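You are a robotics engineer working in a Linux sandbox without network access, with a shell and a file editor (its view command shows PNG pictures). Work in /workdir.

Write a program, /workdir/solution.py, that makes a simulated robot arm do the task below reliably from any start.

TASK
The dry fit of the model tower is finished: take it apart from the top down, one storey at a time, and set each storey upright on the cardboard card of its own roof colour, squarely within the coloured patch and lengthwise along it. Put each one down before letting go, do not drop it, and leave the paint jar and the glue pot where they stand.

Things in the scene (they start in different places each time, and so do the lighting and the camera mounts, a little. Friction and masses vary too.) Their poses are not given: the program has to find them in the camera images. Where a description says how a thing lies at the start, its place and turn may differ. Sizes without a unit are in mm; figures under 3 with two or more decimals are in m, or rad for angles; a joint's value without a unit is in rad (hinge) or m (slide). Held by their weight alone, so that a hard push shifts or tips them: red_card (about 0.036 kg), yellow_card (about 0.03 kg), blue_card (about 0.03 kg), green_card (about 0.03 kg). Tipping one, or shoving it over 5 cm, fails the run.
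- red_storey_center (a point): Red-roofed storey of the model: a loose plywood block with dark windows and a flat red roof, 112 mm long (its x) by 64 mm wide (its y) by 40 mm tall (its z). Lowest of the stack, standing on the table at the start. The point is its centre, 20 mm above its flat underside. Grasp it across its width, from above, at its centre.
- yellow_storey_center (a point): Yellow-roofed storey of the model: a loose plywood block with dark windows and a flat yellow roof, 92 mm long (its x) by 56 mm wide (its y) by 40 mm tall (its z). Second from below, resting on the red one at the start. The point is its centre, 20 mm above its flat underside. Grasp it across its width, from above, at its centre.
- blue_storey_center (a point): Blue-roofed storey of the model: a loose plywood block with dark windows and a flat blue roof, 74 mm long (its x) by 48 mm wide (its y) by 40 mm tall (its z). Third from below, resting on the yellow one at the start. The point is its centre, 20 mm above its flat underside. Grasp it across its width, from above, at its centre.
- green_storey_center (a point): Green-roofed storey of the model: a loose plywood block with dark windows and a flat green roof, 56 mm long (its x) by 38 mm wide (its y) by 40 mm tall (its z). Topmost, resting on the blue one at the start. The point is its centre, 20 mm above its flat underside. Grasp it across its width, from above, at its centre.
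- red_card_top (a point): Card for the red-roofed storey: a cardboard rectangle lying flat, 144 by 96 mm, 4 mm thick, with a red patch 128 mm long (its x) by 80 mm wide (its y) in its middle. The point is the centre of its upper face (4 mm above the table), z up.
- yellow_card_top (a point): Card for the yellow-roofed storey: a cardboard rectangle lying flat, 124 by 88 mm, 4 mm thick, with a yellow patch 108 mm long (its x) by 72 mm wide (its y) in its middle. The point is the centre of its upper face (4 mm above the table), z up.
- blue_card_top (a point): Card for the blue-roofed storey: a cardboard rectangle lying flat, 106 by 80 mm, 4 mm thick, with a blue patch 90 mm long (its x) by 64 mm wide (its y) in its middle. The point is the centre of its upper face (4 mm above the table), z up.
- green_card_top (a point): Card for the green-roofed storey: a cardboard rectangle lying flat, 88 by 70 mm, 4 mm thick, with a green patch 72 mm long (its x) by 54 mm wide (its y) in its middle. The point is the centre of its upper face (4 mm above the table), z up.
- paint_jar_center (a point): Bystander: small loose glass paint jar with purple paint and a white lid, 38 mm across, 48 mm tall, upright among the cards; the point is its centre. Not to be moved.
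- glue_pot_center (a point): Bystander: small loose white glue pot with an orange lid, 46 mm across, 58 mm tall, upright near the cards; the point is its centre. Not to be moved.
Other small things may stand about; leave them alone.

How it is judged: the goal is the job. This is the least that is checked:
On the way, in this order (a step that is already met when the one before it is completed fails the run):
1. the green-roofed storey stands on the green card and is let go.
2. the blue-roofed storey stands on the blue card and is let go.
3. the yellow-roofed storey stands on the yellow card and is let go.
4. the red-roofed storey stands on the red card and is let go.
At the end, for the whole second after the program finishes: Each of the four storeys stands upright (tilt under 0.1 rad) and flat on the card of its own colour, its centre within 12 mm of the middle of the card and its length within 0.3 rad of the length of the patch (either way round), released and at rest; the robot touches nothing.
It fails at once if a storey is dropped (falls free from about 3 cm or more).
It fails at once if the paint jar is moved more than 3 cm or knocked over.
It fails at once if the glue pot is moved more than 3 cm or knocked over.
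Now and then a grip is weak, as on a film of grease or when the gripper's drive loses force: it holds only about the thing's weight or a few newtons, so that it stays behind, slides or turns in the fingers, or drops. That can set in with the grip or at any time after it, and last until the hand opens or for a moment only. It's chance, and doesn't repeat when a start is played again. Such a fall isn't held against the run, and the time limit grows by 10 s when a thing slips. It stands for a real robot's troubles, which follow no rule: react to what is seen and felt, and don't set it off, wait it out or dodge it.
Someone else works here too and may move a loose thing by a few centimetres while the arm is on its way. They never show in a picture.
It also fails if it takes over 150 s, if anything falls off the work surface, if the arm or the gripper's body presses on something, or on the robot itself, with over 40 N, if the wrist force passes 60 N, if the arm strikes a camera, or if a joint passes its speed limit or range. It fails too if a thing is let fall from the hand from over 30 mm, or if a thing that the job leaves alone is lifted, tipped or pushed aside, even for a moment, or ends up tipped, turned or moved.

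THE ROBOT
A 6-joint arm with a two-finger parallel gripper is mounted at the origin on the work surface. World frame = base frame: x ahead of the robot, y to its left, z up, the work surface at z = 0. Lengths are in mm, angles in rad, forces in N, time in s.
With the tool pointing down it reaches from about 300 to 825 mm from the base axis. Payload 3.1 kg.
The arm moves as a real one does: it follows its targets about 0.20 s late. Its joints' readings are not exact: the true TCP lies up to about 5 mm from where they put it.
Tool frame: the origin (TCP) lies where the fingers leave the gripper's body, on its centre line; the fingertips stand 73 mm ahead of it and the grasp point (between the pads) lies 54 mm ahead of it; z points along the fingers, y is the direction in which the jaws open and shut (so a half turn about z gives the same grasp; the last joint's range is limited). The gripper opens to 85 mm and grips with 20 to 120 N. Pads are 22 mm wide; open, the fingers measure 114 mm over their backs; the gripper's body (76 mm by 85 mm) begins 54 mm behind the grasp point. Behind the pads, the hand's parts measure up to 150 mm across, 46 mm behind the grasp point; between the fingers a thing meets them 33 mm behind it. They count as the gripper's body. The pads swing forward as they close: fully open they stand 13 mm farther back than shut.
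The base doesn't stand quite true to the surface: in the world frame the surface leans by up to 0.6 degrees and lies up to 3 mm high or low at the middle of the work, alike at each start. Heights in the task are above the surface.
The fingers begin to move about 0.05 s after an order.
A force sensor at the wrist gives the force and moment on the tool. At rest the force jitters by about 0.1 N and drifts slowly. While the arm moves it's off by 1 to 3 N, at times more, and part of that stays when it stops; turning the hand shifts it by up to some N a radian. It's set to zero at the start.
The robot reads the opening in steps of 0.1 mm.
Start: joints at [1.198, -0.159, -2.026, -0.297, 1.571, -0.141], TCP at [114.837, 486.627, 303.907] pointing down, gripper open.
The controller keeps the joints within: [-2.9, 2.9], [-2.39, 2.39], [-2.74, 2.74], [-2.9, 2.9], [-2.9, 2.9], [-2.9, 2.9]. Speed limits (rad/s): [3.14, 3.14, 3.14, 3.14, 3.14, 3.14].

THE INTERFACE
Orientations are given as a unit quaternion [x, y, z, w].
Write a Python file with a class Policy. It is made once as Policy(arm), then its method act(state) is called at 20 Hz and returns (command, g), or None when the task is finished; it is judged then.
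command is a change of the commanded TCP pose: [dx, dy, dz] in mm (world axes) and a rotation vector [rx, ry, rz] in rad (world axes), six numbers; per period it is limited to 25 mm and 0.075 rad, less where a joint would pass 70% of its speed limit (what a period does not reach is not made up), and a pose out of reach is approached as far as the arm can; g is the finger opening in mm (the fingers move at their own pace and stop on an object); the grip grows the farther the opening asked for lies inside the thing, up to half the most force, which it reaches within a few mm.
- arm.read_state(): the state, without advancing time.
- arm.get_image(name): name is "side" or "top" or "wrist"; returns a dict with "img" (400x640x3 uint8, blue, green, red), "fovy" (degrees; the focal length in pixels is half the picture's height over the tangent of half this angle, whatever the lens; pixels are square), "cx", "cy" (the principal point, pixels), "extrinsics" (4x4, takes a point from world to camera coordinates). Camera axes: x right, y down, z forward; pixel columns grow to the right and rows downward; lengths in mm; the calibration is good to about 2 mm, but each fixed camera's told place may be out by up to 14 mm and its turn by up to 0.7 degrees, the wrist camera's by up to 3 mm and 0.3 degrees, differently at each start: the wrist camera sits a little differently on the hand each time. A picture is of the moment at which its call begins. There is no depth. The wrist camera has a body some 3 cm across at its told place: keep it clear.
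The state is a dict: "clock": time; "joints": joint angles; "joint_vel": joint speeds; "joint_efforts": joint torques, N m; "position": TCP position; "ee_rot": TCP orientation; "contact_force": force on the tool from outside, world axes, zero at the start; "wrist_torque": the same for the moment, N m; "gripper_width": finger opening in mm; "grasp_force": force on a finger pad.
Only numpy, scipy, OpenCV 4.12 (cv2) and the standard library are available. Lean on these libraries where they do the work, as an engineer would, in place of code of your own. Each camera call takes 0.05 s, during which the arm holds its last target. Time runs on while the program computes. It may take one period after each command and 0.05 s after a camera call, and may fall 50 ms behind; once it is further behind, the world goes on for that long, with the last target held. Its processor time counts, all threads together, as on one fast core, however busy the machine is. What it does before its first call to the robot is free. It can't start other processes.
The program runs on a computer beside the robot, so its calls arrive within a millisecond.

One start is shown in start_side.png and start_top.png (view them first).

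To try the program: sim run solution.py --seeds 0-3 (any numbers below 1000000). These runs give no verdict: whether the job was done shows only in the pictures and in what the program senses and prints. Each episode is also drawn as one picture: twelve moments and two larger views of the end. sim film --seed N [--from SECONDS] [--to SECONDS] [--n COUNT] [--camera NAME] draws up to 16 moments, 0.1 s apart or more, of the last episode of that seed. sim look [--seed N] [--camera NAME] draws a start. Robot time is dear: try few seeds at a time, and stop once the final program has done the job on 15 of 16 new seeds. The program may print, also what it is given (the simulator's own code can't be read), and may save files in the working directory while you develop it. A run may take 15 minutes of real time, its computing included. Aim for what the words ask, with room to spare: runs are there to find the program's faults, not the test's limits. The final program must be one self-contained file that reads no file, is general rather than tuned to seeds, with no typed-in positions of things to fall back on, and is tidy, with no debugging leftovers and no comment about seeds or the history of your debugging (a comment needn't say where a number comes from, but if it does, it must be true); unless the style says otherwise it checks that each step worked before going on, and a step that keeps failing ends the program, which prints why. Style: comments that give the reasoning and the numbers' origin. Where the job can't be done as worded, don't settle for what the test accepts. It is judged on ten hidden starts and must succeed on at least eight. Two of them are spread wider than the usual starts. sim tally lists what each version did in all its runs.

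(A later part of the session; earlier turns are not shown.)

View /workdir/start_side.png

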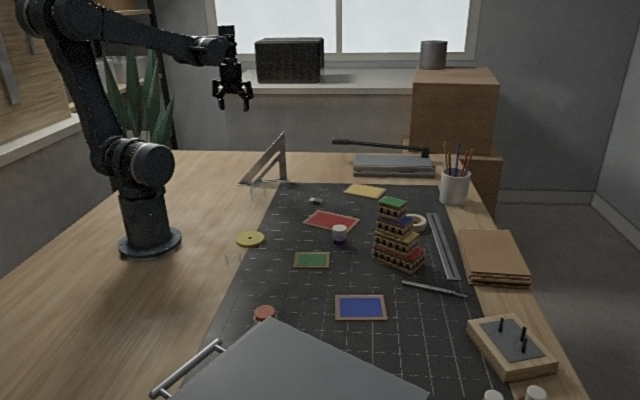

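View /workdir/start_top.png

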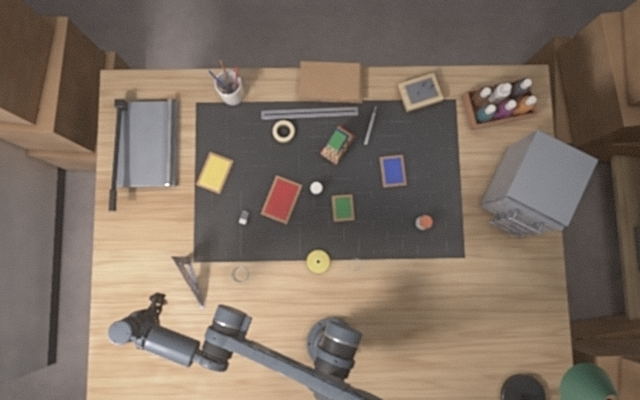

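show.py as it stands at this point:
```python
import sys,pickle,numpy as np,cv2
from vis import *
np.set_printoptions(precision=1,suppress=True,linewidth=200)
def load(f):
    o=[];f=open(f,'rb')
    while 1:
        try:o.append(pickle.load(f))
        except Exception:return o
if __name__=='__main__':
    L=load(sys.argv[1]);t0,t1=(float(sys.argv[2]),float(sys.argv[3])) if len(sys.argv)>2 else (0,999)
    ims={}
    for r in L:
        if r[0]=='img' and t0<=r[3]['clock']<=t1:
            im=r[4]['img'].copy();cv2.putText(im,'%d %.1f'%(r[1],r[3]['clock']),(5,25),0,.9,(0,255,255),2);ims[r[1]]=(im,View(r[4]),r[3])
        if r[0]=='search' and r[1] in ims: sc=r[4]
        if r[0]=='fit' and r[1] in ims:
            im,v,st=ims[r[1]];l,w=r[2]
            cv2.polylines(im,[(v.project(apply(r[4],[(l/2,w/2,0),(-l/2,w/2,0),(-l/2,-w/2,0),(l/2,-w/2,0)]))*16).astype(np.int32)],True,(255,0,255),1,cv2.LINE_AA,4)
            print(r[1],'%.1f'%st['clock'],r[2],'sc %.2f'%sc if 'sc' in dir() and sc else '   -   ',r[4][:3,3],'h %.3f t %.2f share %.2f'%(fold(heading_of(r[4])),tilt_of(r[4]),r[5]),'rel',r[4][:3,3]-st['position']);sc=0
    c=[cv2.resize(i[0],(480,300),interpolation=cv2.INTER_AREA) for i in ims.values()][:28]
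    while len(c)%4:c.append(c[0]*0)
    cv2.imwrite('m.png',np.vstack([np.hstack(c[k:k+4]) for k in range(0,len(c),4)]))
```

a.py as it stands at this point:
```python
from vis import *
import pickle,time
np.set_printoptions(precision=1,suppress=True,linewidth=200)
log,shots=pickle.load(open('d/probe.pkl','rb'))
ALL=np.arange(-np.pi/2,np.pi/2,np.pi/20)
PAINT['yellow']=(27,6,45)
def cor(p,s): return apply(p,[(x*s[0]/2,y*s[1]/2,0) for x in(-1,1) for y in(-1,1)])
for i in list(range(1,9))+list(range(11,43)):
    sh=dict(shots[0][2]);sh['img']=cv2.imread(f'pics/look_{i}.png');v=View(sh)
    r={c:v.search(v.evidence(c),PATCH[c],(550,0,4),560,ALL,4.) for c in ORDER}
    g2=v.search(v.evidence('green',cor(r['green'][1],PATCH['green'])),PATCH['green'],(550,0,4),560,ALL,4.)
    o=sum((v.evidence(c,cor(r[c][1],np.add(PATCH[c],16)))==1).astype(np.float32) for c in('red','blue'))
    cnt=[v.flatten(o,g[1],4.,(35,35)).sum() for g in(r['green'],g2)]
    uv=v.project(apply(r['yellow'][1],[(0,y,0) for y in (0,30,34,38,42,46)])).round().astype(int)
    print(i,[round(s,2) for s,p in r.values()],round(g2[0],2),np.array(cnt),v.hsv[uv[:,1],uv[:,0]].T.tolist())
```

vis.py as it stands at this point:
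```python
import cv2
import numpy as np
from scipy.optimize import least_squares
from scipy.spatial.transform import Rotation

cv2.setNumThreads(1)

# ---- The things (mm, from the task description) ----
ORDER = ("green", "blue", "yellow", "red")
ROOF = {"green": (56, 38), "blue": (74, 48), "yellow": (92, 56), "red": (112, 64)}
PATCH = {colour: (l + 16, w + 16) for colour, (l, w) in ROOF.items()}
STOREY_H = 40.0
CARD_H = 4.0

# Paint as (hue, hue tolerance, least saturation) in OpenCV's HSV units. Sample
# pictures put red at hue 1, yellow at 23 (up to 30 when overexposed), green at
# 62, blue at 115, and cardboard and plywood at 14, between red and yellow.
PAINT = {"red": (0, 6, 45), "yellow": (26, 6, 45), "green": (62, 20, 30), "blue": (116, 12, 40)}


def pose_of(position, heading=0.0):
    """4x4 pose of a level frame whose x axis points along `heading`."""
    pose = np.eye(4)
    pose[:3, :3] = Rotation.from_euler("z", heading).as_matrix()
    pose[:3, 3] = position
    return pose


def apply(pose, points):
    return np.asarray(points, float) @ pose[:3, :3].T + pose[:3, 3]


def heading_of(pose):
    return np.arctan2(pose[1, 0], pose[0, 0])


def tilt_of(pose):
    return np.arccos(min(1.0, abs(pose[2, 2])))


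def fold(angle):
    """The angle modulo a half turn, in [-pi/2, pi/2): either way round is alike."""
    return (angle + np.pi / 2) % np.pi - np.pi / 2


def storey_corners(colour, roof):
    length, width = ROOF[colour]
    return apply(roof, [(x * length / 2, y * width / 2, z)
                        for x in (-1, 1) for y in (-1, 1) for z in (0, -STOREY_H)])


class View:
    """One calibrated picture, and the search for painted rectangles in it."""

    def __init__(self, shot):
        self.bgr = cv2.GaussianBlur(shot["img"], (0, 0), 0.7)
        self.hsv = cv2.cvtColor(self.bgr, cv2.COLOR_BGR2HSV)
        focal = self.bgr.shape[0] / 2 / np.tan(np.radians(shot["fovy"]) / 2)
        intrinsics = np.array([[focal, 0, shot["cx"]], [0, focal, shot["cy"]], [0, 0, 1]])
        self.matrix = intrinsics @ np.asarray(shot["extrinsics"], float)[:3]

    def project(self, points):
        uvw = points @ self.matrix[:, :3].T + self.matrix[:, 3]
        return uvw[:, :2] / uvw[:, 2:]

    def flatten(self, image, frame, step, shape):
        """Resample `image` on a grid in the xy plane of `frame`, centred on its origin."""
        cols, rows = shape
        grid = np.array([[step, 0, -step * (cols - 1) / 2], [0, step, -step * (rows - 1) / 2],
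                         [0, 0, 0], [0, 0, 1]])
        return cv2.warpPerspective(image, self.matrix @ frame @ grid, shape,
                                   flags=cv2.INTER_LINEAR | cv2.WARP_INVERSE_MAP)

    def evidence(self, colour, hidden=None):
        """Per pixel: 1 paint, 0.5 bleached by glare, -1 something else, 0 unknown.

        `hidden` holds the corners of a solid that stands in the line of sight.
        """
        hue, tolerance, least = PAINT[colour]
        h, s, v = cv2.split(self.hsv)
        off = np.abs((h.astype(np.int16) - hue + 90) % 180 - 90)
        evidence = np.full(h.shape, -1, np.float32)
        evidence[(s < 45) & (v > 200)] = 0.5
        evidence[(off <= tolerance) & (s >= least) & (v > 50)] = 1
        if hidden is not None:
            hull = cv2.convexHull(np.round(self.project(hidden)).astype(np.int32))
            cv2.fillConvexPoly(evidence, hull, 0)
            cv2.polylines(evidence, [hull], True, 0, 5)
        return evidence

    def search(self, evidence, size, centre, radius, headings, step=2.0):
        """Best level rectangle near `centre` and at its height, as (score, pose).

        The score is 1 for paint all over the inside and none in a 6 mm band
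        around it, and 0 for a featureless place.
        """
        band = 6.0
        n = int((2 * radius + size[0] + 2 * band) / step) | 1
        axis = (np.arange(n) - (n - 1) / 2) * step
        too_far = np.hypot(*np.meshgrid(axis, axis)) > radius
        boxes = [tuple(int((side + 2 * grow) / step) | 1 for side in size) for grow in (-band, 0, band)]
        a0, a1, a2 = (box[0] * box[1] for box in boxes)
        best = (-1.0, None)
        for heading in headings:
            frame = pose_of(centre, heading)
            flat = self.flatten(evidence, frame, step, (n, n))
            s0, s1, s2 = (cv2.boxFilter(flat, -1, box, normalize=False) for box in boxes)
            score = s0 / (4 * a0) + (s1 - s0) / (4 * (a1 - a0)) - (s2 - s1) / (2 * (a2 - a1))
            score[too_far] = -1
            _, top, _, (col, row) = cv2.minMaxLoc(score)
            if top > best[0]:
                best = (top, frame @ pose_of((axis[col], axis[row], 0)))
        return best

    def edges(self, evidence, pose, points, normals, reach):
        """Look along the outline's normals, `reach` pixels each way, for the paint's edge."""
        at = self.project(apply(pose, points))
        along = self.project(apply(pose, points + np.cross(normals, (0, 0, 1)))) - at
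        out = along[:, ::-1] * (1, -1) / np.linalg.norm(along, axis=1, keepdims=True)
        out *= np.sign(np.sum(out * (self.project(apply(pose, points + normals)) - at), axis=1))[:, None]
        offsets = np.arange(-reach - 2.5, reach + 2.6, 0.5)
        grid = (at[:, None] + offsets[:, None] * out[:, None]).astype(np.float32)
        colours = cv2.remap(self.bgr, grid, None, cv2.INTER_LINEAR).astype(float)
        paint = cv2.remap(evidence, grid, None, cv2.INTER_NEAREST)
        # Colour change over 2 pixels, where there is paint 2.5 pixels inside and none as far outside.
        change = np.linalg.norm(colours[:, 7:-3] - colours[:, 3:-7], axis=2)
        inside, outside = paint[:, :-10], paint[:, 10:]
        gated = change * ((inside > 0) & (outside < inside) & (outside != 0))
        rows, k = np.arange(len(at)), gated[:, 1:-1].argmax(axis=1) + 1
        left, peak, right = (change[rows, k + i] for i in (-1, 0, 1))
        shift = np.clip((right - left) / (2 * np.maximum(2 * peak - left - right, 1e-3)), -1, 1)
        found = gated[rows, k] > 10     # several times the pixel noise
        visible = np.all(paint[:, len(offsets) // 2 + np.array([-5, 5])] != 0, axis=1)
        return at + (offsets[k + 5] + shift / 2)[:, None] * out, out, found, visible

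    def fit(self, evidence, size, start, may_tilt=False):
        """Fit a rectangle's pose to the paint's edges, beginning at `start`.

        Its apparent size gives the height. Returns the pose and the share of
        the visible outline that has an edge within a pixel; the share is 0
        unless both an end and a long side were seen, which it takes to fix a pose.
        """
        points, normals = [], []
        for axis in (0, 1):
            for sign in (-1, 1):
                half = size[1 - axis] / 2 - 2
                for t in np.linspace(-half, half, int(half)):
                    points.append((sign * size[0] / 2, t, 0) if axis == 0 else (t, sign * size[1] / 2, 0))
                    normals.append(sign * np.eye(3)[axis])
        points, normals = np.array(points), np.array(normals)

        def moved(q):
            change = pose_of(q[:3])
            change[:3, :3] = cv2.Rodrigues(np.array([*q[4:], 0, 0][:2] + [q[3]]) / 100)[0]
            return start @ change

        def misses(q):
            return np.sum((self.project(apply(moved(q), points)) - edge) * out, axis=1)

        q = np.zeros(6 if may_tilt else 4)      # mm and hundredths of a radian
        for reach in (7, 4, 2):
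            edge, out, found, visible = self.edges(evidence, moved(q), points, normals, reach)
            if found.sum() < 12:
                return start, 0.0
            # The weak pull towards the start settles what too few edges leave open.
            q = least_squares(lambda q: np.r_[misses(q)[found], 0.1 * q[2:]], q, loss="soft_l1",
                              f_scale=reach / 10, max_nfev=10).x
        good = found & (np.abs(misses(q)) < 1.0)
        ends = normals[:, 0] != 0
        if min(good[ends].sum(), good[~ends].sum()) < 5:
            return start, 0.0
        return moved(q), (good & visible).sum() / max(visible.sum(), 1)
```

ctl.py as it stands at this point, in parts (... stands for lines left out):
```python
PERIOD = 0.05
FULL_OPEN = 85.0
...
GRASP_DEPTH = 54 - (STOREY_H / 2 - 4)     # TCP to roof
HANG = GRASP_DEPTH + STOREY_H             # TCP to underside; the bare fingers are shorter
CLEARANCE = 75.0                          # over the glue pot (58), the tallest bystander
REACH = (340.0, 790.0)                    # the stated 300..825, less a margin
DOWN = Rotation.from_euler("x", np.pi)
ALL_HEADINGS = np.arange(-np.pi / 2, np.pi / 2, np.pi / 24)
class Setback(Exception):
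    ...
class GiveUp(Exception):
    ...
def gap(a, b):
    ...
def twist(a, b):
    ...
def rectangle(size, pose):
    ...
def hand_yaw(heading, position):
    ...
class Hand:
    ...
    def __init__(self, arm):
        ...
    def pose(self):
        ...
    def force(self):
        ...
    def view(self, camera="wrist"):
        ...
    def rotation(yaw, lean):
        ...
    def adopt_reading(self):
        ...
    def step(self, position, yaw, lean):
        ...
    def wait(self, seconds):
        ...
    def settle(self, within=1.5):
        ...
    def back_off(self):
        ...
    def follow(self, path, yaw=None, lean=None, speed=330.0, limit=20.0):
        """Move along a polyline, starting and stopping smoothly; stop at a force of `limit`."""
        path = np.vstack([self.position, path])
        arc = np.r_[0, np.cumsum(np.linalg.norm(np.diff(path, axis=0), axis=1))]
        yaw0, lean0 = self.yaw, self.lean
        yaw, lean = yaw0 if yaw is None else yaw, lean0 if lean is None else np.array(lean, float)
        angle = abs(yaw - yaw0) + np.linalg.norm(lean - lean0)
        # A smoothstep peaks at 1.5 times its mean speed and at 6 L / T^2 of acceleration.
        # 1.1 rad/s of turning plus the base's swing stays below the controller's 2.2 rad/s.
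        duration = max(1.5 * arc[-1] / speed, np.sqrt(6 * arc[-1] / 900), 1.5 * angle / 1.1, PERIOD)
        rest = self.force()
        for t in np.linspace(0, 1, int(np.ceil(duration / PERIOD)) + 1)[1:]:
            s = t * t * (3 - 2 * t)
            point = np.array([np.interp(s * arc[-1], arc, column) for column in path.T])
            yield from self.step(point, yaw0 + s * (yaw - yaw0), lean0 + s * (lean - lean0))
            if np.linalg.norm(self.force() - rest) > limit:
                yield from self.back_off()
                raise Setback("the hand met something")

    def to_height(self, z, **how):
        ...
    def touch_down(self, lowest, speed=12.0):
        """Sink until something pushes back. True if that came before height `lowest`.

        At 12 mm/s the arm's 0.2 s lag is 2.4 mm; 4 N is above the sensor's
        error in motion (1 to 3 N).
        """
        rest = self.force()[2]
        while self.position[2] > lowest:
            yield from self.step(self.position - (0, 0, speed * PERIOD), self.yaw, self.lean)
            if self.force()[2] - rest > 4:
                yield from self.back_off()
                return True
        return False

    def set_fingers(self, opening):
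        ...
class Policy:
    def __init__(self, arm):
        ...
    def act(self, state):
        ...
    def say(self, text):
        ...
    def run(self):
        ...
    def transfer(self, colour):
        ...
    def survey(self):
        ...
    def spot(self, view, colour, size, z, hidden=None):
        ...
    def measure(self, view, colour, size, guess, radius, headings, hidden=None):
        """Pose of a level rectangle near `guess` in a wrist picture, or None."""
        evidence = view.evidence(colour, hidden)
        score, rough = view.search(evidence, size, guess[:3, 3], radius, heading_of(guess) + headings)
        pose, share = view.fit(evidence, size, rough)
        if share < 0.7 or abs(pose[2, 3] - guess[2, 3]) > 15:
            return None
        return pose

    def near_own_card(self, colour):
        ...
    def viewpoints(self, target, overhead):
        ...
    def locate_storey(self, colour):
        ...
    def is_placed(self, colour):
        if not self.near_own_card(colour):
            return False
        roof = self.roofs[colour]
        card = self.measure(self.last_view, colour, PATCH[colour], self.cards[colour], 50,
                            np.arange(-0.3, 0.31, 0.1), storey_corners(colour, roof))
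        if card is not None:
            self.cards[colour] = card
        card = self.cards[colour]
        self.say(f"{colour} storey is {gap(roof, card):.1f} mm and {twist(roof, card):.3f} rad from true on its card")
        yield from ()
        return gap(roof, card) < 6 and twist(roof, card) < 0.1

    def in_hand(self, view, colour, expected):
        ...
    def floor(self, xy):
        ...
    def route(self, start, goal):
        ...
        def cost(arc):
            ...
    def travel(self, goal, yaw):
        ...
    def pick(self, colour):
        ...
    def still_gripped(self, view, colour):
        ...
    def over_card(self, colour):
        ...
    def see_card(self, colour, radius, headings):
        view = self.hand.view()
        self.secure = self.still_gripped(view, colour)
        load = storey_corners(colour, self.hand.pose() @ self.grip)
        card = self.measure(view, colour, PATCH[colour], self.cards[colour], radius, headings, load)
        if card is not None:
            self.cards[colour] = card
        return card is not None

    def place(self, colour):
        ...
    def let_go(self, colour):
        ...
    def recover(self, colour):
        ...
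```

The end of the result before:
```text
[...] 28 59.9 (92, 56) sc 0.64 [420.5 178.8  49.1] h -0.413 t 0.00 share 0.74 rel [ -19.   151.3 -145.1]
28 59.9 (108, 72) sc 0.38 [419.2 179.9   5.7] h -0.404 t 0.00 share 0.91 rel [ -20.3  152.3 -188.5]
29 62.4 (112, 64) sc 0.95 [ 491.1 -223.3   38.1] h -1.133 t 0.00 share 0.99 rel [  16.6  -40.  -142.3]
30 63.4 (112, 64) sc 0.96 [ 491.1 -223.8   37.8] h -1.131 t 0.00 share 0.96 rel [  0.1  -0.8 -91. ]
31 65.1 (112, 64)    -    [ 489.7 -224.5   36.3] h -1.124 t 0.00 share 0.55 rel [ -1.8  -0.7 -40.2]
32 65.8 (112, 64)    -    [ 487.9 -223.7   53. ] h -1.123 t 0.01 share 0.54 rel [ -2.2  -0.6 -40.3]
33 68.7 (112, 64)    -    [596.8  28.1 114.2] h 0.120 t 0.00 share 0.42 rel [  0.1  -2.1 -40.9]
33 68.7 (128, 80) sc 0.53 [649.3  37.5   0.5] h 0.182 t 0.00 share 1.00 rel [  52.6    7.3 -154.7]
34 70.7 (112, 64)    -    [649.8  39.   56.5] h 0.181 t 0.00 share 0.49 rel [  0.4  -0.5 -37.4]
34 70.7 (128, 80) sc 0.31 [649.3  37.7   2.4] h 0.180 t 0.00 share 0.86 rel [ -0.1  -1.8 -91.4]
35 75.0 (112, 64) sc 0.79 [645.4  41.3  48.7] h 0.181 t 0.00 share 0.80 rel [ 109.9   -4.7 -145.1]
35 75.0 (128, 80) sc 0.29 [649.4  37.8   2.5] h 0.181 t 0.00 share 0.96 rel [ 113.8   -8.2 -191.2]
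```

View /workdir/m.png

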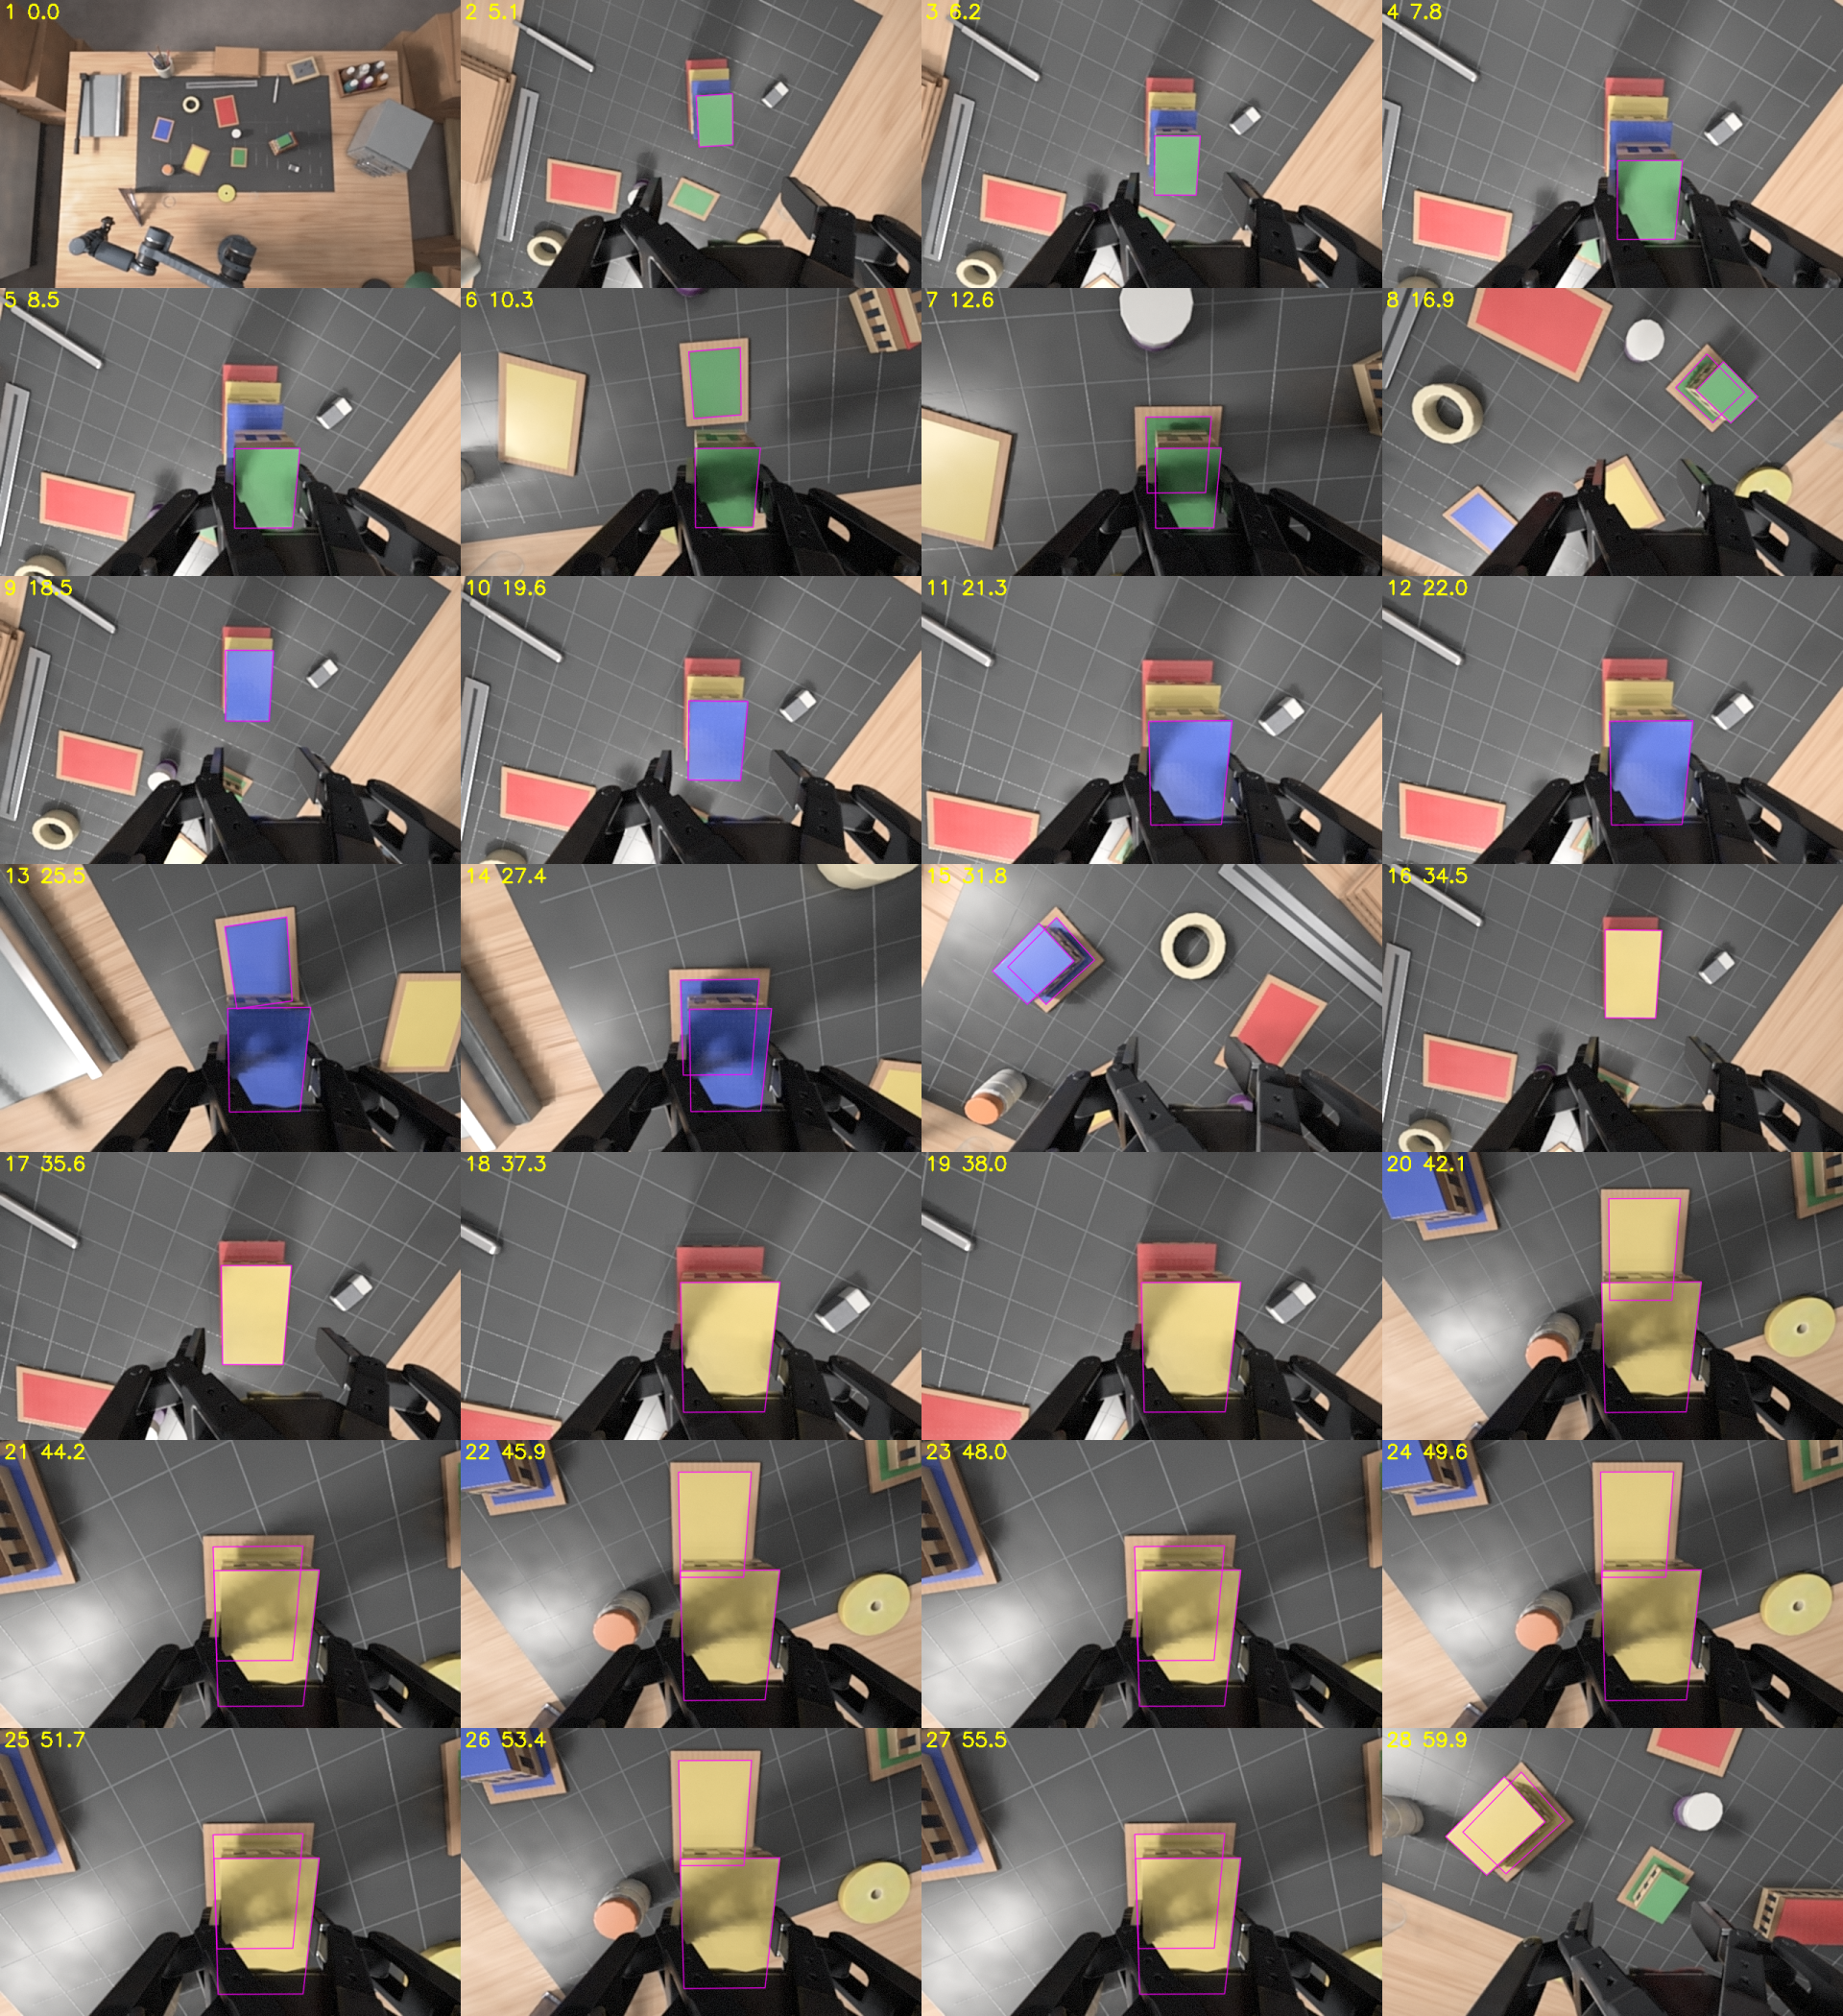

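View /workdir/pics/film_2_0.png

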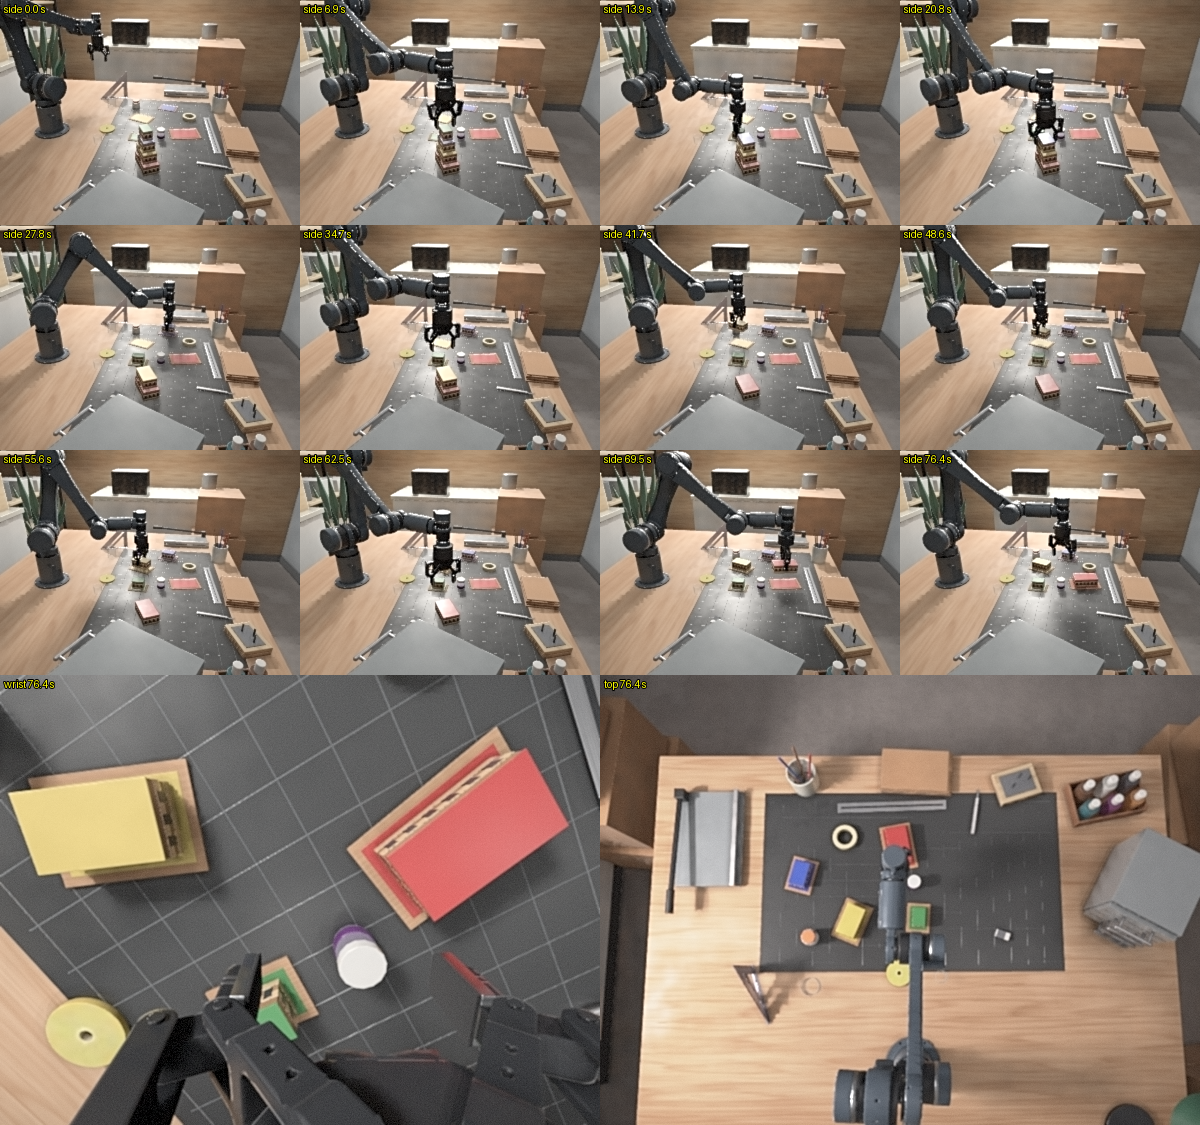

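```bash
cd /workdir; cat > a.py <<'E'
from show import *
import sys
L=load(sys.argv[1])
imgs={r[1]:r for r in L if r[0]=='img'}
fits=[r for r in L if r[0]=='fit']
def und(sh,k):
    f=200/np.tan(np.radians(sh['fovy'])/2);K=np.array([[f,0,sh['cx']],[0,f,sh['cy']],[0,0,1]])
    s=dict(sh);s['img']=cv2.undistort(sh['img'],K,np.array([k,0,0,0]));return s
col={v:k for k,v in list(ROOF.items())+list(PATCH.items())}
for r in fits:
    if r[5]<.73 and r[2] in PATCH.values(): continue
    o=[]
    for k in(-.03,0,.03,.06):
        v=View(und(imgs[r[1]][4],k));p,s=v.fit(v.evidence(col[r[2]]),r[2],r[4],True)
        o.append('%s t%.3f s%.2f'%(p[:3,3],tilt_of(p),s))
    if r[5]>.73:print(r[1],r[2],*o)
for r in L:
    if r[0]=='st' and (12.9<r[1]['clock']<14.5 or 7<r[1]['clock']<8): s=r[1];print('%.2f'%s['clock'],s['position'],r[2],s['contact_force'],'%.1f %.1f'%(s['gripper_width'],s['grasp_force']))
E
python3 a.py d/r_1799216570_4394.pkl
```

```text
2 (56, 38) [ 485.2 -204.3  160.9] t0.049 s0.99 [ 485.1 -204.2  160.4] t0.048 s0.99 [ 485.1 -204.1  160. ] t0.052 s0.98 [ 485.  -204.   159.7] t0.053 s0.97
3 (56, 38) [ 484.6 -204.8  158.7] t0.024 s0.97 [ 484.6 -204.7  158.4] t0.022 s0.97 [ 484.6 -204.7  158.3] t0.016 s0.95 [ 484.6 -204.7  158. ] t0.008 s0.97
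6 (72, 54) [428.9 -21.1   2.2] t0.056 s1.00 [428.7 -21.1   0.9] t0.049 s1.00 [428.5 -21.1  -0.2] t0.054 s1.00 [428.2 -21.1  -1.5] t0.060 s1.00
7 (72, 54) [428.3 -21.5   1.4] t0.006 s0.44 [428.8 -21.7   8.2] t0.240 s0.47 [428.  -21.5   2.1] t0.052 s0.45 [427.8 -21.5   1.8] t0.069 s0.46
8 (56, 38) [432.  -18.7  51.8] t0.043 s0.93 [431.4 -18.2  48.9] t0.030 s0.91 [430.  -18.3  44.6] t0.039 s0.93 [429.4 -17.9  42. ] t0.071 s0.94
8 (72, 54) [427.9 -20.4   3. ] t0.018 s0.58 [427.1 -20.3  -0.4] t0.025 s0.58 [426.4 -20.   -3.7] t0.050 s0.58 [435.5 -17.4  20. ] t0.158 s0.70
9 (74, 48) [ 488.3 -210.   121. ] t0.091 s0.82 [ 488.2 -209.9  120.4] t0.090 s0.83 [ 488.1 -209.7  120. ] t0.092 s0.83 [ 488.  -209.5  119.3] t0.095 s0.85
10 (74, 48) [ 486.9 -210.5  116.3] t0.035 s0.99 [ 486.9 -210.4  115.9] t0.031 s0.98 [ 486.9 -210.4  115.8] t0.026 s0.99 [ 486.8 -210.3  115.4] t0.027 s0.99
13 (90, 64) [561.8 334.2   2.9] t0.026 s0.75 [561.4 334.3   3.1] t0.019 s0.74 [561.1 334.4   2.3] t0.032 s0.73 [560.8 334.5   1.9] t0.048 s0.73
14 (90, 64) [565.  336.1  22.3] t0.576 s0.42 [565.  336.1  22.6] t0.584 s0.42 [564.9 336.2  22. ] t0.579 s0.42 [564.8 336.2  21.1] t0.576 s0.43
15 (74, 48) [564.6 334.8  50.2] t0.050 s0.96 [563.6 334.9  46.4] t0.013 s0.96 [562.6 334.9  42.8] t0.032 s0.96 [561.8 334.8  39.5] t0.063 s0.96
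15 (90, 64) [563.6 334.6   9.3] t0.030 s0.59 [562.7 334.7   5.5] t0.001 s0.60 [561.8 334.8   1.9] t0.025 s0.59 [568.1 330.5  21.9] t0.158 s0.74
16 (92, 56) [ 488.9 -217.    79.2] t0.008 s0.99 [ 488.8 -216.8   78.4] t0.006 s0.99 [ 488.7 -216.6   77.8] t0.009 s0.99 [ 488.6 -216.4   77.1] t0.013 s0.99
17 (92, 56) [ 488.7 -217.3   78.2] t0.020 s1.00 [ 488.7 -217.3   77.8] t0.014 s1.00 [ 488.7 -217.2   77.4] t0.010 s1.00 [ 488.7 -217.2   77. ] t0.007 s1.00
20 (108, 72) [417.9 179.3   5. ] t0.018 s0.63 [417.5 179.4   4.7] t0.016 s0.65 [417.1 179.6   4.5] t0.039 s0.65 [416.6 179.8   4.4] t0.062 s0.64
22 (108, 72) [418.2 179.2   4.6] t0.020 s0.75 [417.7 179.4   4.3] t0.015 s0.75 [417.2 179.5   3.9] t0.042 s0.74 [416.7 179.8   3.2] t0.057 s0.76
24 (108, 72) [418.2 179.2   4.7] t0.016 s0.73 [417.7 179.4   4.4] t0.018 s0.74 [417.2 179.6   3.9] t0.043 s0.73 [416.6 179.8   3.3] t0.057 s0.74
26 (108, 72) [418.2 179.3   4.8] t0.017 s0.74 [417.7 179.5   4.4] t0.018 s0.74 [417.2 179.6   3.8] t0.040 s0.74 [416.7 179.8   3.2] t0.058 s0.73
28 (92, 56) [421.  179.2  51.5] t0.067 s0.76 [420.  179.8  47. ] t0.027 s0.74 [419.1 179.8  43.6] t0.025 s0.75 [418.3 180.   40.2] t0.057 s0.74
28 (108, 72) [419.5 180.2   8.4] t0.068 s0.52 [418.7 180.3   4.5] t0.045 s0.52 [417.9 180.6   0.7] t0.038 s0.52 [421.2 177.   17.5] t0.206 s0.67
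29 (112, 64) [ 491.4 -223.9   38.9] t0.015 s0.98 [ 491.2 -223.5   37.9] t0.013 s0.99 [ 491.  -223.1   36.9] t0.019 s0.98 [ 491.  -223.    36.1] t0.025 s0.98
30 (112, 64) [ 491.1 -224.1   38. ] t0.019 s0.98 [ 491.1 -224.    37.5] t0.014 s0.97 [ 491.  -223.8   37. ] t0.012 s0.98 [ 491.  -223.7   36.4] t0.011 s0.98
33 (128, 80) [650.   37.9   1.6] t0.031 s0.61 [649.4  37.7   1.3] t0.029 s0.61 [649.   37.6   0.9] t0.047 s0.60 [648.6  37.6   0.7] t0.070 s0.61
34 (128, 80) [649.4  37.6  -1. ] t0.149 s0.41 [649.1  38.1  -0.3] t0.197 s0.41 [648.9  38.9  -0. ] t0.263 s0.41 [648.7  39.6   1.2] t0.324 s0.40
35 (112, 64) [637.8  44.5  61.5] t0.118 s0.85 [638.   43.5  57.6] t0.087 s0.89 [638.1  42.4  54.1] t0.072 s0.86 [648.8  39.6  40.8] t0.137 s0.80
35 (128, 80) [650.2  38.5   5.8] t0.057 s0.56 [650.5  37.2   1. ] t0.041 s0.56 [650.7  36.1  -3.1] t0.039 s0.56 [650.8  35.1  -6.9] t0.054 s0.56
7.03 [ 484.7 -204.9  216.8] [ 484.6 -204.8  201.8] [  2.3 -12.6   0.3] 56.0 0.0
7.08 [ 484.7 -204.9  213.3] [ 484.6 -204.8  199.7] [  2.1 -12.1   0.3] 56.0 0.0
7.13 [ 484.7 -204.9  210. ] [ 484.6 -204.8  198.1] [  1.7 -12.    0.6] 56.0 0.0
7.18 [ 484.6 -204.9  207. ] [ 484.6 -204.8  197. ] [  1.8 -11.9   0.4] 56.0 0.0
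7.23 [ 484.6 -204.9  204.3] [ 484.6 -204.8  196.7] [  2.  -11.7  -0.1] 56.0 0.0
7.28 [ 484.6 -204.9  202. ] [ 484.6 -204.8  196.7] [  2.1 -12.2  -0.1] 56.0 0.0
7.33 [ 484.6 -204.9  200.2] [ 484.6 -204.8  196.7] [  2.1 -12.3  -0.1] 56.0 0.0
7.38 [ 484.6 -204.9  198.9] [ 484.6 -204.8  196.7] [  2.  -12.2   0.1] 56.0 0.0
7.43 [ 484.6 -204.9  198.1] [ 484.6 -204.8  196.7] [  2.  -12.1   0.1] 56.0 0.0
7.48 [ 484.6 -204.9  197.6] [ 484.6 -204.8  196.7] [  2.1 -12.1   0.1] 56.0 0.0
7.53 [ 484.7 -204.9  197.3] [ 484.6 -204.8  196.7] [  2.1 -12.1   0.1] 56.0 0.0
7.58 [ 484.7 -204.9  197.2] [ 484.6 -204.8  196.7] [  2.3 -12.2   0.1] 50.2 0.0
7.63 [ 484.7 -204.9  197. ] [ 484.6 -204.8  196.7] [  2.1 -12.2   0.1] 42.8 0.0
7.68 [ 485.  -205.   197.6] [ 484.6 -204.8  196.7] [  0.9 -11.5   0.5] 37.2 61.8
7.73 [ 484.9 -204.9  197.2] [ 484.6 -204.8  196.7] [ -0.8 -10.6  14.5] 37.2 64.5
7.78 [ 484.9 -204.9  197.3] [ 484.6 -204.8  196.7] [  2.2 -12.    0.1] 37.2 61.9
7.83 [ 484.9 -204.9  197.3] [ 484.6 -204.8  197.5] [  1.7 -12.2  -0.1] 37.2 61.9
7.93 [ 484.9 -204.9  197.3] [ 484.6 -204.8  199.8] [  2.2 -12.1   0.4] 37.2 62.0
7.98 [ 484.9 -204.9  197.3] [ 484.6 -204.8  203. ] [  2.1 -12.2   0.6] 37.2 62.0
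12.93 [428.9 -19.5  90.9] [428.5 -19.8  88. ] [ 5.5 -6.7 -0.2] 37.2 61.9
12.98 [428.7 -19.5  89.9] [428.5 -19.8  88. ] [ 5.5 -6.8 -0.2] 37.2 61.9
13.03 [428.6 -19.5  89.1] [428.5 -19.8  88. ] [ 5.5 -6.6 -0.2] 37.2 61.9
13.08 [428.6 -19.4  88.7] [428.5 -19.8  87.4] [ 5.7 -6.5 -0.1] 37.2 61.9
13.13 [428.6 -19.4  88.4] [428.5 -19.8  86.8] [ 5.5 -6.5 -0.1] 37.2 61.9
13.18 [428.6 -19.4  88.2] [428.5 -19.8  86.2] [ 5.5 -6.4 -0.1] 37.2 61.9
13.23 [428.6 -19.6  88. ] [428.5 -19.8  85.6] [ 5.5 -6.6 -0.2] 37.2 61.9
13.28 [428.6 -19.5  87.6] [428.5 -19.8  85. ] [ 5.4 -6.6 -0.3] 37.2 61.9
13.33 [428.5 -19.5  87.1] [428.5 -19.8  84.4] [ 5.4 -6.6 -0.2] 37.2 61.9
13.38 [428.5 -19.5  86.6] [428.5 -19.8  83.8] [ 5.5 -6.5 -0.3] 37.2 61.9
13.43 [428.5 -19.5  86. ] [428.5 -19.8  83.2] [ 5.2 -6.3  0. ] 37.2 61.9
13.48 [428.5 -19.5  85.4] [428.5 -19.8  82.6] [ 5.1 -6.4 -0.2] 37.2 61.9
13.53 [428.5 -19.5  84.8] [428.5 -19.8  82. ] [ 5.4 -6.2 -0.3] 37.2 61.9
13.58 [428.5 -19.5  84.2] [428.5 -19.8  81.4] [ 5.4 -6.5 -0.2] 37.2 61.9
13.63 [428.8 -19.6  84.1] [428.5 -19.8  80.8] [ 4.8 -6.6  3.1] 37.2 62.4
13.68 [429.2 -19.6  84. ] [429.2 -19.6  84.5] [ 3.8 -6.5  7.8] 37.2 62.9
13.73 [429.5 -19.7  84. ] [429.2 -19.6  84.5] [ 2.7 -6.2 12.2] 37.2 63.5
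13.78 [429.6 -19.7  84. ] [429.2 -19.6  84.5] [ 3.8 -6.3 10.9] 37.2 63.5
13.83 [429.6 -19.7  84. ] [429.2 -19.6  84.5] [ 3.4 -6.3 11.8] 37.2 63.5
13.88 [429.6 -19.7  84. ] [429.2 -19.6  84.5] [ 3.3 -6.2 11.8] 37.2 63.5
13.93 [429.6 -19.7  84. ] [429.2 -19.6  84.5] [ 5.1 -6.3 10.2] 37.2 63.5
13.98 [428.2 -19.5  82.2] [429.2 -19.6  84.5] [ 3.9 -6.2 -0.5] 43.0 0.0
14.03 [428.5 -19.5  82.5] [429.2 -19.6  84.5] [ 5.9 -6.5  1.2] 50.4 0.0
14.08 [428.1 -19.4  82.2] [429.2 -19.6  84.5] [ 5.  -6.2  0.2] 53.8 0.0
14.13 [428.  -19.5  82.3] [429.2 -19.6  84.5] [ 5.4 -6.7  0.1] 53.9 0.0
14.18 [428.  -19.4  82.6] [429.2 -19.6  84.5] [ 5.4 -6.3  0.3] 53.9 0.0
14.23 [428.1 -19.4  82.8] [429.2 -19.6  85.4] [ 5.4 -6.6  0.1] 53.9 0.0
14.28 [428.1 -19.4  83. ] [429.2 -19.6  88. ] [ 5.5 -6.5  0.2] 53.9 0.0
14.33 [428.1 -19.4  83.3] [429.2 -19.6  91.9] [ 5.5 -6.4  0.1] 53.9 0.0
14.38 [428.  -19.5  83.8] [429.2 -19.6  96.9] [ 5.5 -6.9 -0.1] 53.9 0.0
14.43 [427.8 -19.4  84.9] [429.2 -19.6 102.7] [ 5.4 -6.5 -0.7] 53.9 0.0
14.48 [427.6 -19.4  87. ] [429.2 -19.6 108.8] [ 5.4 -6.4 -0.1] 53.9 0.0
```

```bash
cd /workdir; python3 - <<'E'
s=open('vis.py').read()
a=s.index("        # Colour change over 2 pixels"); b=s.index("        left, peak, right")
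s=s[:a]+'''        # An edge is a change of colour (here over 2 pixels) with paint 2.5 pixels inside it.
        # Walls can pass for paint in the light reflected from a patch, so a lack of paint
        # outside is preferred rather than demanded, as is nearness to the expected place.
        change = np.linalg.norm(colours[:, 7:-3] - colours[:, 3:-7], axis=2)
        inside, outside = paint[:, :-10], paint[:, 10:]
        gated = change * ((inside > 0) & (outside != 0))
        merit = np.minimum(gated, 40 + gated / 5) * np.where(outside < inside, 1, 0.5) \\
            * (1 - 0.6 * (offsets[5:-5] / reach) ** 2)
        merit[:, 1:-1] *= (change[:, 1:-1] >= change[:, :-2]) & (change[:, 1:-1] >= change[:, 2:])
        rows, k = np.arange(len(at)), merit[:, 1:-1].argmax(axis=1) + 1
'''+s[b:]
s=s.replace("found = gated[rows, k] > 10     # several times the pixel noise","found = (merit[rows, k] > 0) & (peak > 10)      # 10 is several times the pixel noise")
s=s.replace('''        self.matrix = intrinsics @ np.asarray(shot["extrinsics"], float)[:3]
''','''        self.matrix = intrinsics @ np.asarray(shot["extrinsics"], float)[:3]
        self.eye = np.linalg.inv(shot["extrinsics"])[:3, 3]

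    def at_height(self, pose, z):
        """`pose` slid along the line of sight to a height known from elsewhere."""
        ray = pose[:3, 3] - self.eye
        return pose_of(self.eye + ray * (z - self.eye[2]) / ray[2], heading_of(pose))
''')
open('vis.py','w').write(s)
s=open('ctl.py').read()
s=s.replace('''        if card is not None:
            self.cards[colour] = card
        card = self.cards[colour]
''','''        if card is not None:
            self.cards[colour] = self.last_view.at_height(card, self.cards[colour][2, 3])
        card = self.cards[colour]
        roof = self.roofs[colour] = self.last_view.at_height(roof, card[2, 3] + STOREY_H)
''')
s=s.replace('''        self.secure = self.still_gripped(view, colour)
''','''        if radius > 20:
            self.secure = self.still_gripped(view, colour)
''')
s=s.replace('''                yield from self.back_off()
                return True''','''                yield from self.step(np.r_[self.position[:2], self.state["position"][2] + 1], self.yaw, self.lean)
                return True''')
s=s.replace("        if share < 0.7 or","        if share < 0.6 or")
open('ctl.py','w').write(s)
E
cat > b.py <<'E'
from show import *
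import sys
L=load(sys.argv[1])
imgs={r[1]:r for r in L if r[0]=='img'}
col={v:k for k,v in list(ROOF.items())+list(PATCH.items())}
for r in L:
    if r[0]!='fit':continue
    v=View(imgs[r[1]][4]);p,s=v.fit(v.evidence(col[r[2]]),r[2],r[3])
    print(r[1],r[2],r[4][:3,3],'%.2f'%r[5],p[:3,3],'%.2f'%s)
E
python3 b.py d/r_1799216570_4394.pkl; cat vis.py ctl.py dbg.py > dev.py; sim run dev.py --seeds 1-4
```

```text
2 (56, 38) [ 485.  -204.3  160.2] 0.98 [ 485.  -204.3  160.2] 0.98
3 (56, 38) [ 484.6 -204.8  158.7] 0.97 [ 484.6 -204.9  158.7] 0.97
4 (56, 38) [ 483.3 -205.5  157.3] 0.57 [ 483.9 -205.6  158.2] 0.62
5 (56, 38) [ 483.2 -205.2  175.5] 0.60 [ 482.3 -204.8  173.5] 0.60
6 (56, 38) [374.1  -7.7 116.8] 0.62 [373.9  -7.8 116.3] 0.63
6 (72, 54) [428.5 -21.    0.7] 1.00 [428.5 -21.    0.6] 1.00
7 (56, 38) [430.2 -20.6  55.2] 0.59 [430.1 -20.7  54.8] 0.60
7 (72, 54) [428.1 -21.5   1. ] 0.79 [428.4 -21.6   2.1] 0.42
8 (56, 38) [430.2 -19.   46.5] 0.87 [430.2 -18.9  46.4] 0.90
8 (72, 54) [427.1 -20.4  -0.9] 1.00 [427.4 -20.3  -0.1] 0.58
9 (74, 48) [ 487.6 -210.3  117.8] 0.78 [ 487.  -210.3  116. ] 0.99
10 (74, 48) [ 487.1 -210.5  117. ] 0.97 [ 487.1 -210.5  116.9] 0.96
11 (74, 48) [ 485.4 -211.5  114.5] 0.54 [ 485.4 -211.4  114.6] 0.62
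12 (74, 48) [ 484.1 -211.2  131.5] 0.61 [ 484.1 -211.2  131.4] 0.55
13 (74, 48) [519.2 362.7 114.6] 0.53 [518.4 362.8 113.8] 0.58
13 (90, 64) [561.4 334.3   2.5] 1.00 [561.3 334.3   2.7] 0.79
14 (74, 48) [560.5 334.5  54. ] 0.57 [560.8 334.7  54.5] 0.68
14 (90, 64) [561.3 333.9   3.4] 0.73 [561.  334.    1.4] 0.49
15 (74, 48) [563.8 334.6  47.1] 0.96 [563.8 334.6  47.1] 0.99
15 (90, 64) [562.7 334.7   5.5] 1.00 [562.7 334.7   5.5] 0.59
16 (92, 56) [ 488.8 -216.9   78.4] 1.00 [ 488.7 -216.9   78.4] 0.90
17 (92, 56) [ 488.8 -217.4   78.2] 1.00 [ 488.8 -217.4   78.3] 0.93
18 (92, 56) [ 487.3 -218.2   76.2] 0.62 [ 487.3 -218.2   76.2] 0.58
19 (92, 56) [ 485.7 -217.3   92.9] 0.64 [ 485.8 -217.3   92.9] 0.61
20 (92, 56) [373.7 208.6 115.4] 0.48 [373.7 208.6 115.4] 0.61
20 (108, 72) [417.6 179.4   4.1] 1.00 [417.6 179.5   4.3] 0.65
21 (92, 56) [421. 181.  63.] 0.47 [418.5 179.   56.6] 0.60
21 (108, 72) [417.7 179.3   4.4] 0.58 [417.8 177.4   4.9] 0.19
22 (92, 56) [358.  205.9 115.2] 0.45 [358.1 205.9 115.3] 0.61
22 (108, 72) [417.6 179.4   4. ] 1.00 [417.6 179.5   4.1] 0.76
23 (92, 56) [420.9 181.1  62.9] 0.48 [418.4 179.1  56.4] 0.61
23 (108, 72) [417.7 179.3   4.3] 0.60 [418.  176.6   5.6] 0.25
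24 (92, 56) [358.3 206.5 115.2] 0.44 [358.3 206.6 115.3] 0.61
24 (108, 72) [417.6 179.5   4. ] 1.00 [417.5 179.5   4.2] 0.74
25 (92, 56) [420.9 181.1  62.9] 0.47 [418.4 179.1  56.6] 0.59
25 (108, 72) [417.7 179.2   4.6] 0.60 [416.8 177.1   4.8] 0.21
26 (92, 56) [358.4 206.2 115.3] 0.46 [358.4 206.2 115.3] 0.61
26 (108, 72) [417.5 179.5   4.1] 1.00 [417.5 179.5   4.2] 0.75
27 (92, 56) [420.7 181.2  62.9] 0.47 [418.2 179.2  56.5] 0.60
27 (108, 72) [417.7 179.2   4.6] 0.65 [417.1 177.4   4.5] 0.23
28 (92, 56) [420.5 178.8  49.1] 0.74 [420.4 179.2  48.6] 1.00
28 (108, 72) [419.2 179.9   5.7] 0.91 [419.1 179.9   5.5] 0.54
29 (112, 64) [ 491.1 -223.3   38.1] 0.99 [ 491.1 -223.3   37.9] 0.99
30 (112, 64) [ 491.1 -223.8   37.8] 0.96 [ 491.1 -223.8   37.8] 0.99
31 (112, 64) [ 489.7 -224.5   36.3] 0.55 [ 489.7 -224.5   36.3] 0.57
32 (112, 64) [ 487.9 -223.7   53. ] 0.54 [ 487.9 -223.7   53.1] 0.58
33 (112, 64) [596.8  28.1 114.2] 0.42 [596.7  28.4 115. ] 0.54
33 (128, 80) [649.3  37.5   0.5] 1.00 [649.2  37.5   0.6] 0.60
34 (112, 64) [649.8  39.   56.5] 0.49 [649.8  39.   56.5] 0.52
34 (128, 80) [649.3  37.7   2.4] 0.86 [649.5  36.6   1.3] 0.39
35 (112, 64) [645.4  41.3  48.7] 0.80 [647.9  40.   45.3] 0.72
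35 (128, 80) [649.4  37.8   2.5] 0.96 [650.7  36.8   0.6] 0.55
seed 1: ran (73.06 s, 0.06 s of it while the program computed)
  peaks (forces smoothed over 0.04 s; joint_speed as a share of its limit): {'wrist_N': 10.02, 'joint_speed': 0.42}
  printed:
    d/r_1799216928_7297.pkl
    [ 14.8 s] touch at 2.7
    [ 17.9 s] green storey is 0.5 mm and 0.021 rad from true on its card
    [ 25.0 s] blue storey: it did not come up with the hand
    [ 38.2 s] touch at 2.4
    [ 41.5 s] blue storey is 0.6 mm and 0.011 rad from true on its card
    [ 52.7 s] touch at 3.2
    [ 55.8 s] yellow storey is 0.6 mm and 0.007 rad from true on its card
    [ 68.6 s] touch at 3.9
    [ 71.7 s] red storey is 0.4 mm and 0.014 rad from true on its card
    [ 71.7 s] all four storeys stand on their cards
seed 2: ran (79.69 s, 0.14 s of it while the program computed)
  peaks (forces smoothed over 0.04 s; joint_speed as a share of its limit): {'wrist_N': 10.4, 'joint_speed': 0.42}; upsets: ['green_card was moved 19 mm at 9.3 s']
  printed:
    d/r_1799216929_3289.pkl
    [ 13.8 s] touch at 3.2
    [ 16.9 s] green storey is 1.5 mm and 0.020 rad from true on its card
    [ 29.6 s] touch at 5.6
    [ 32.6 s] blue storey is 0.9 mm and 0.003 rad from true on its card
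    [ 45.9 s] touch at 2.6
    [ 48.9 s] yellow storey is 0.7 mm and 0.003 rad from true on its card
    [ 75.2 s] touch at 4.5
    [ 78.3 s] red storey is 0.9 mm and 0.005 rad from true on its card
    [ 78.3 s] all four storeys stand on their cards
seed 3: ran (65.05 s, 0.1 s of it while the program computed)
  peaks (forces smoothed over 0.04 s; joint_speed as a share of its limit): {'wrist_N': 10.47, 'joint_speed': 0.46}; upsets: ['green_card was moved 25 mm at 10.8 s']
  printed:
    d/r_1799216928_4470.pkl
    [ 15.4 s] touch at 3.3
    [ 18.5 s] green storey is 0.3 mm and 0.008 rad from true on its card
    [ 30.1 s] touch at 1.4
    [ 33.2 s] blue storey is 0.4 mm and 0.002 rad from true on its card
    [ 44.9 s] touch at 2.4
    [ 48.0 s] yellow storey is 0.3 mm and 0.001 rad from true on its card
    [ 60.6 s] touch at 1.9
    [ 63.7 s] red storey is 0.8 mm and 0.009 rad from true on its card
    [ 63.7 s] all four storeys stand on their cards
seed 4: ran (78.13 s, 0.13 s of it while the program computed)
  peaks (forces smoothed over 0.04 s; joint_speed as a share of its limit): {'wrist_N': 10.76, 'joint_speed': 0.52}
  printed:
    d/r_1799216928_6052.pkl
    [ 14.6 s] touch at 2.0
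    [ 17.7 s] green storey is 0.2 mm and 0.008 rad from true on its card
    [ 23.3 s] blue storey: it did not come up with the hand
    [ 36.6 s] touch at 2.0
    [ 39.7 s] blue storey is 0.1 mm and 0.001 rad from true on its card
    [ 52.6 s] touch at 0.8
    [ 55.7 s] yellow storey is 0.4 mm and 0.001 rad from true on its card
    [ 73.6 s] touch at -0.2
    [ 76.7 s] red storey is 0.7 mm and 0.001 rad from true on its card
    [ 76.7 s] all four storeys stand on their cards
seed 1 drawn, picture: /workdir/pics/film_6_1.png
seed 2 drawn, picture: /workdir/pics/film_6_2.png
seed 3 drawn, picture: /workdir/pics/film_6_3.png
seed 4 drawn, picture: /workdir/pics/film_6_4.png
4 run
```

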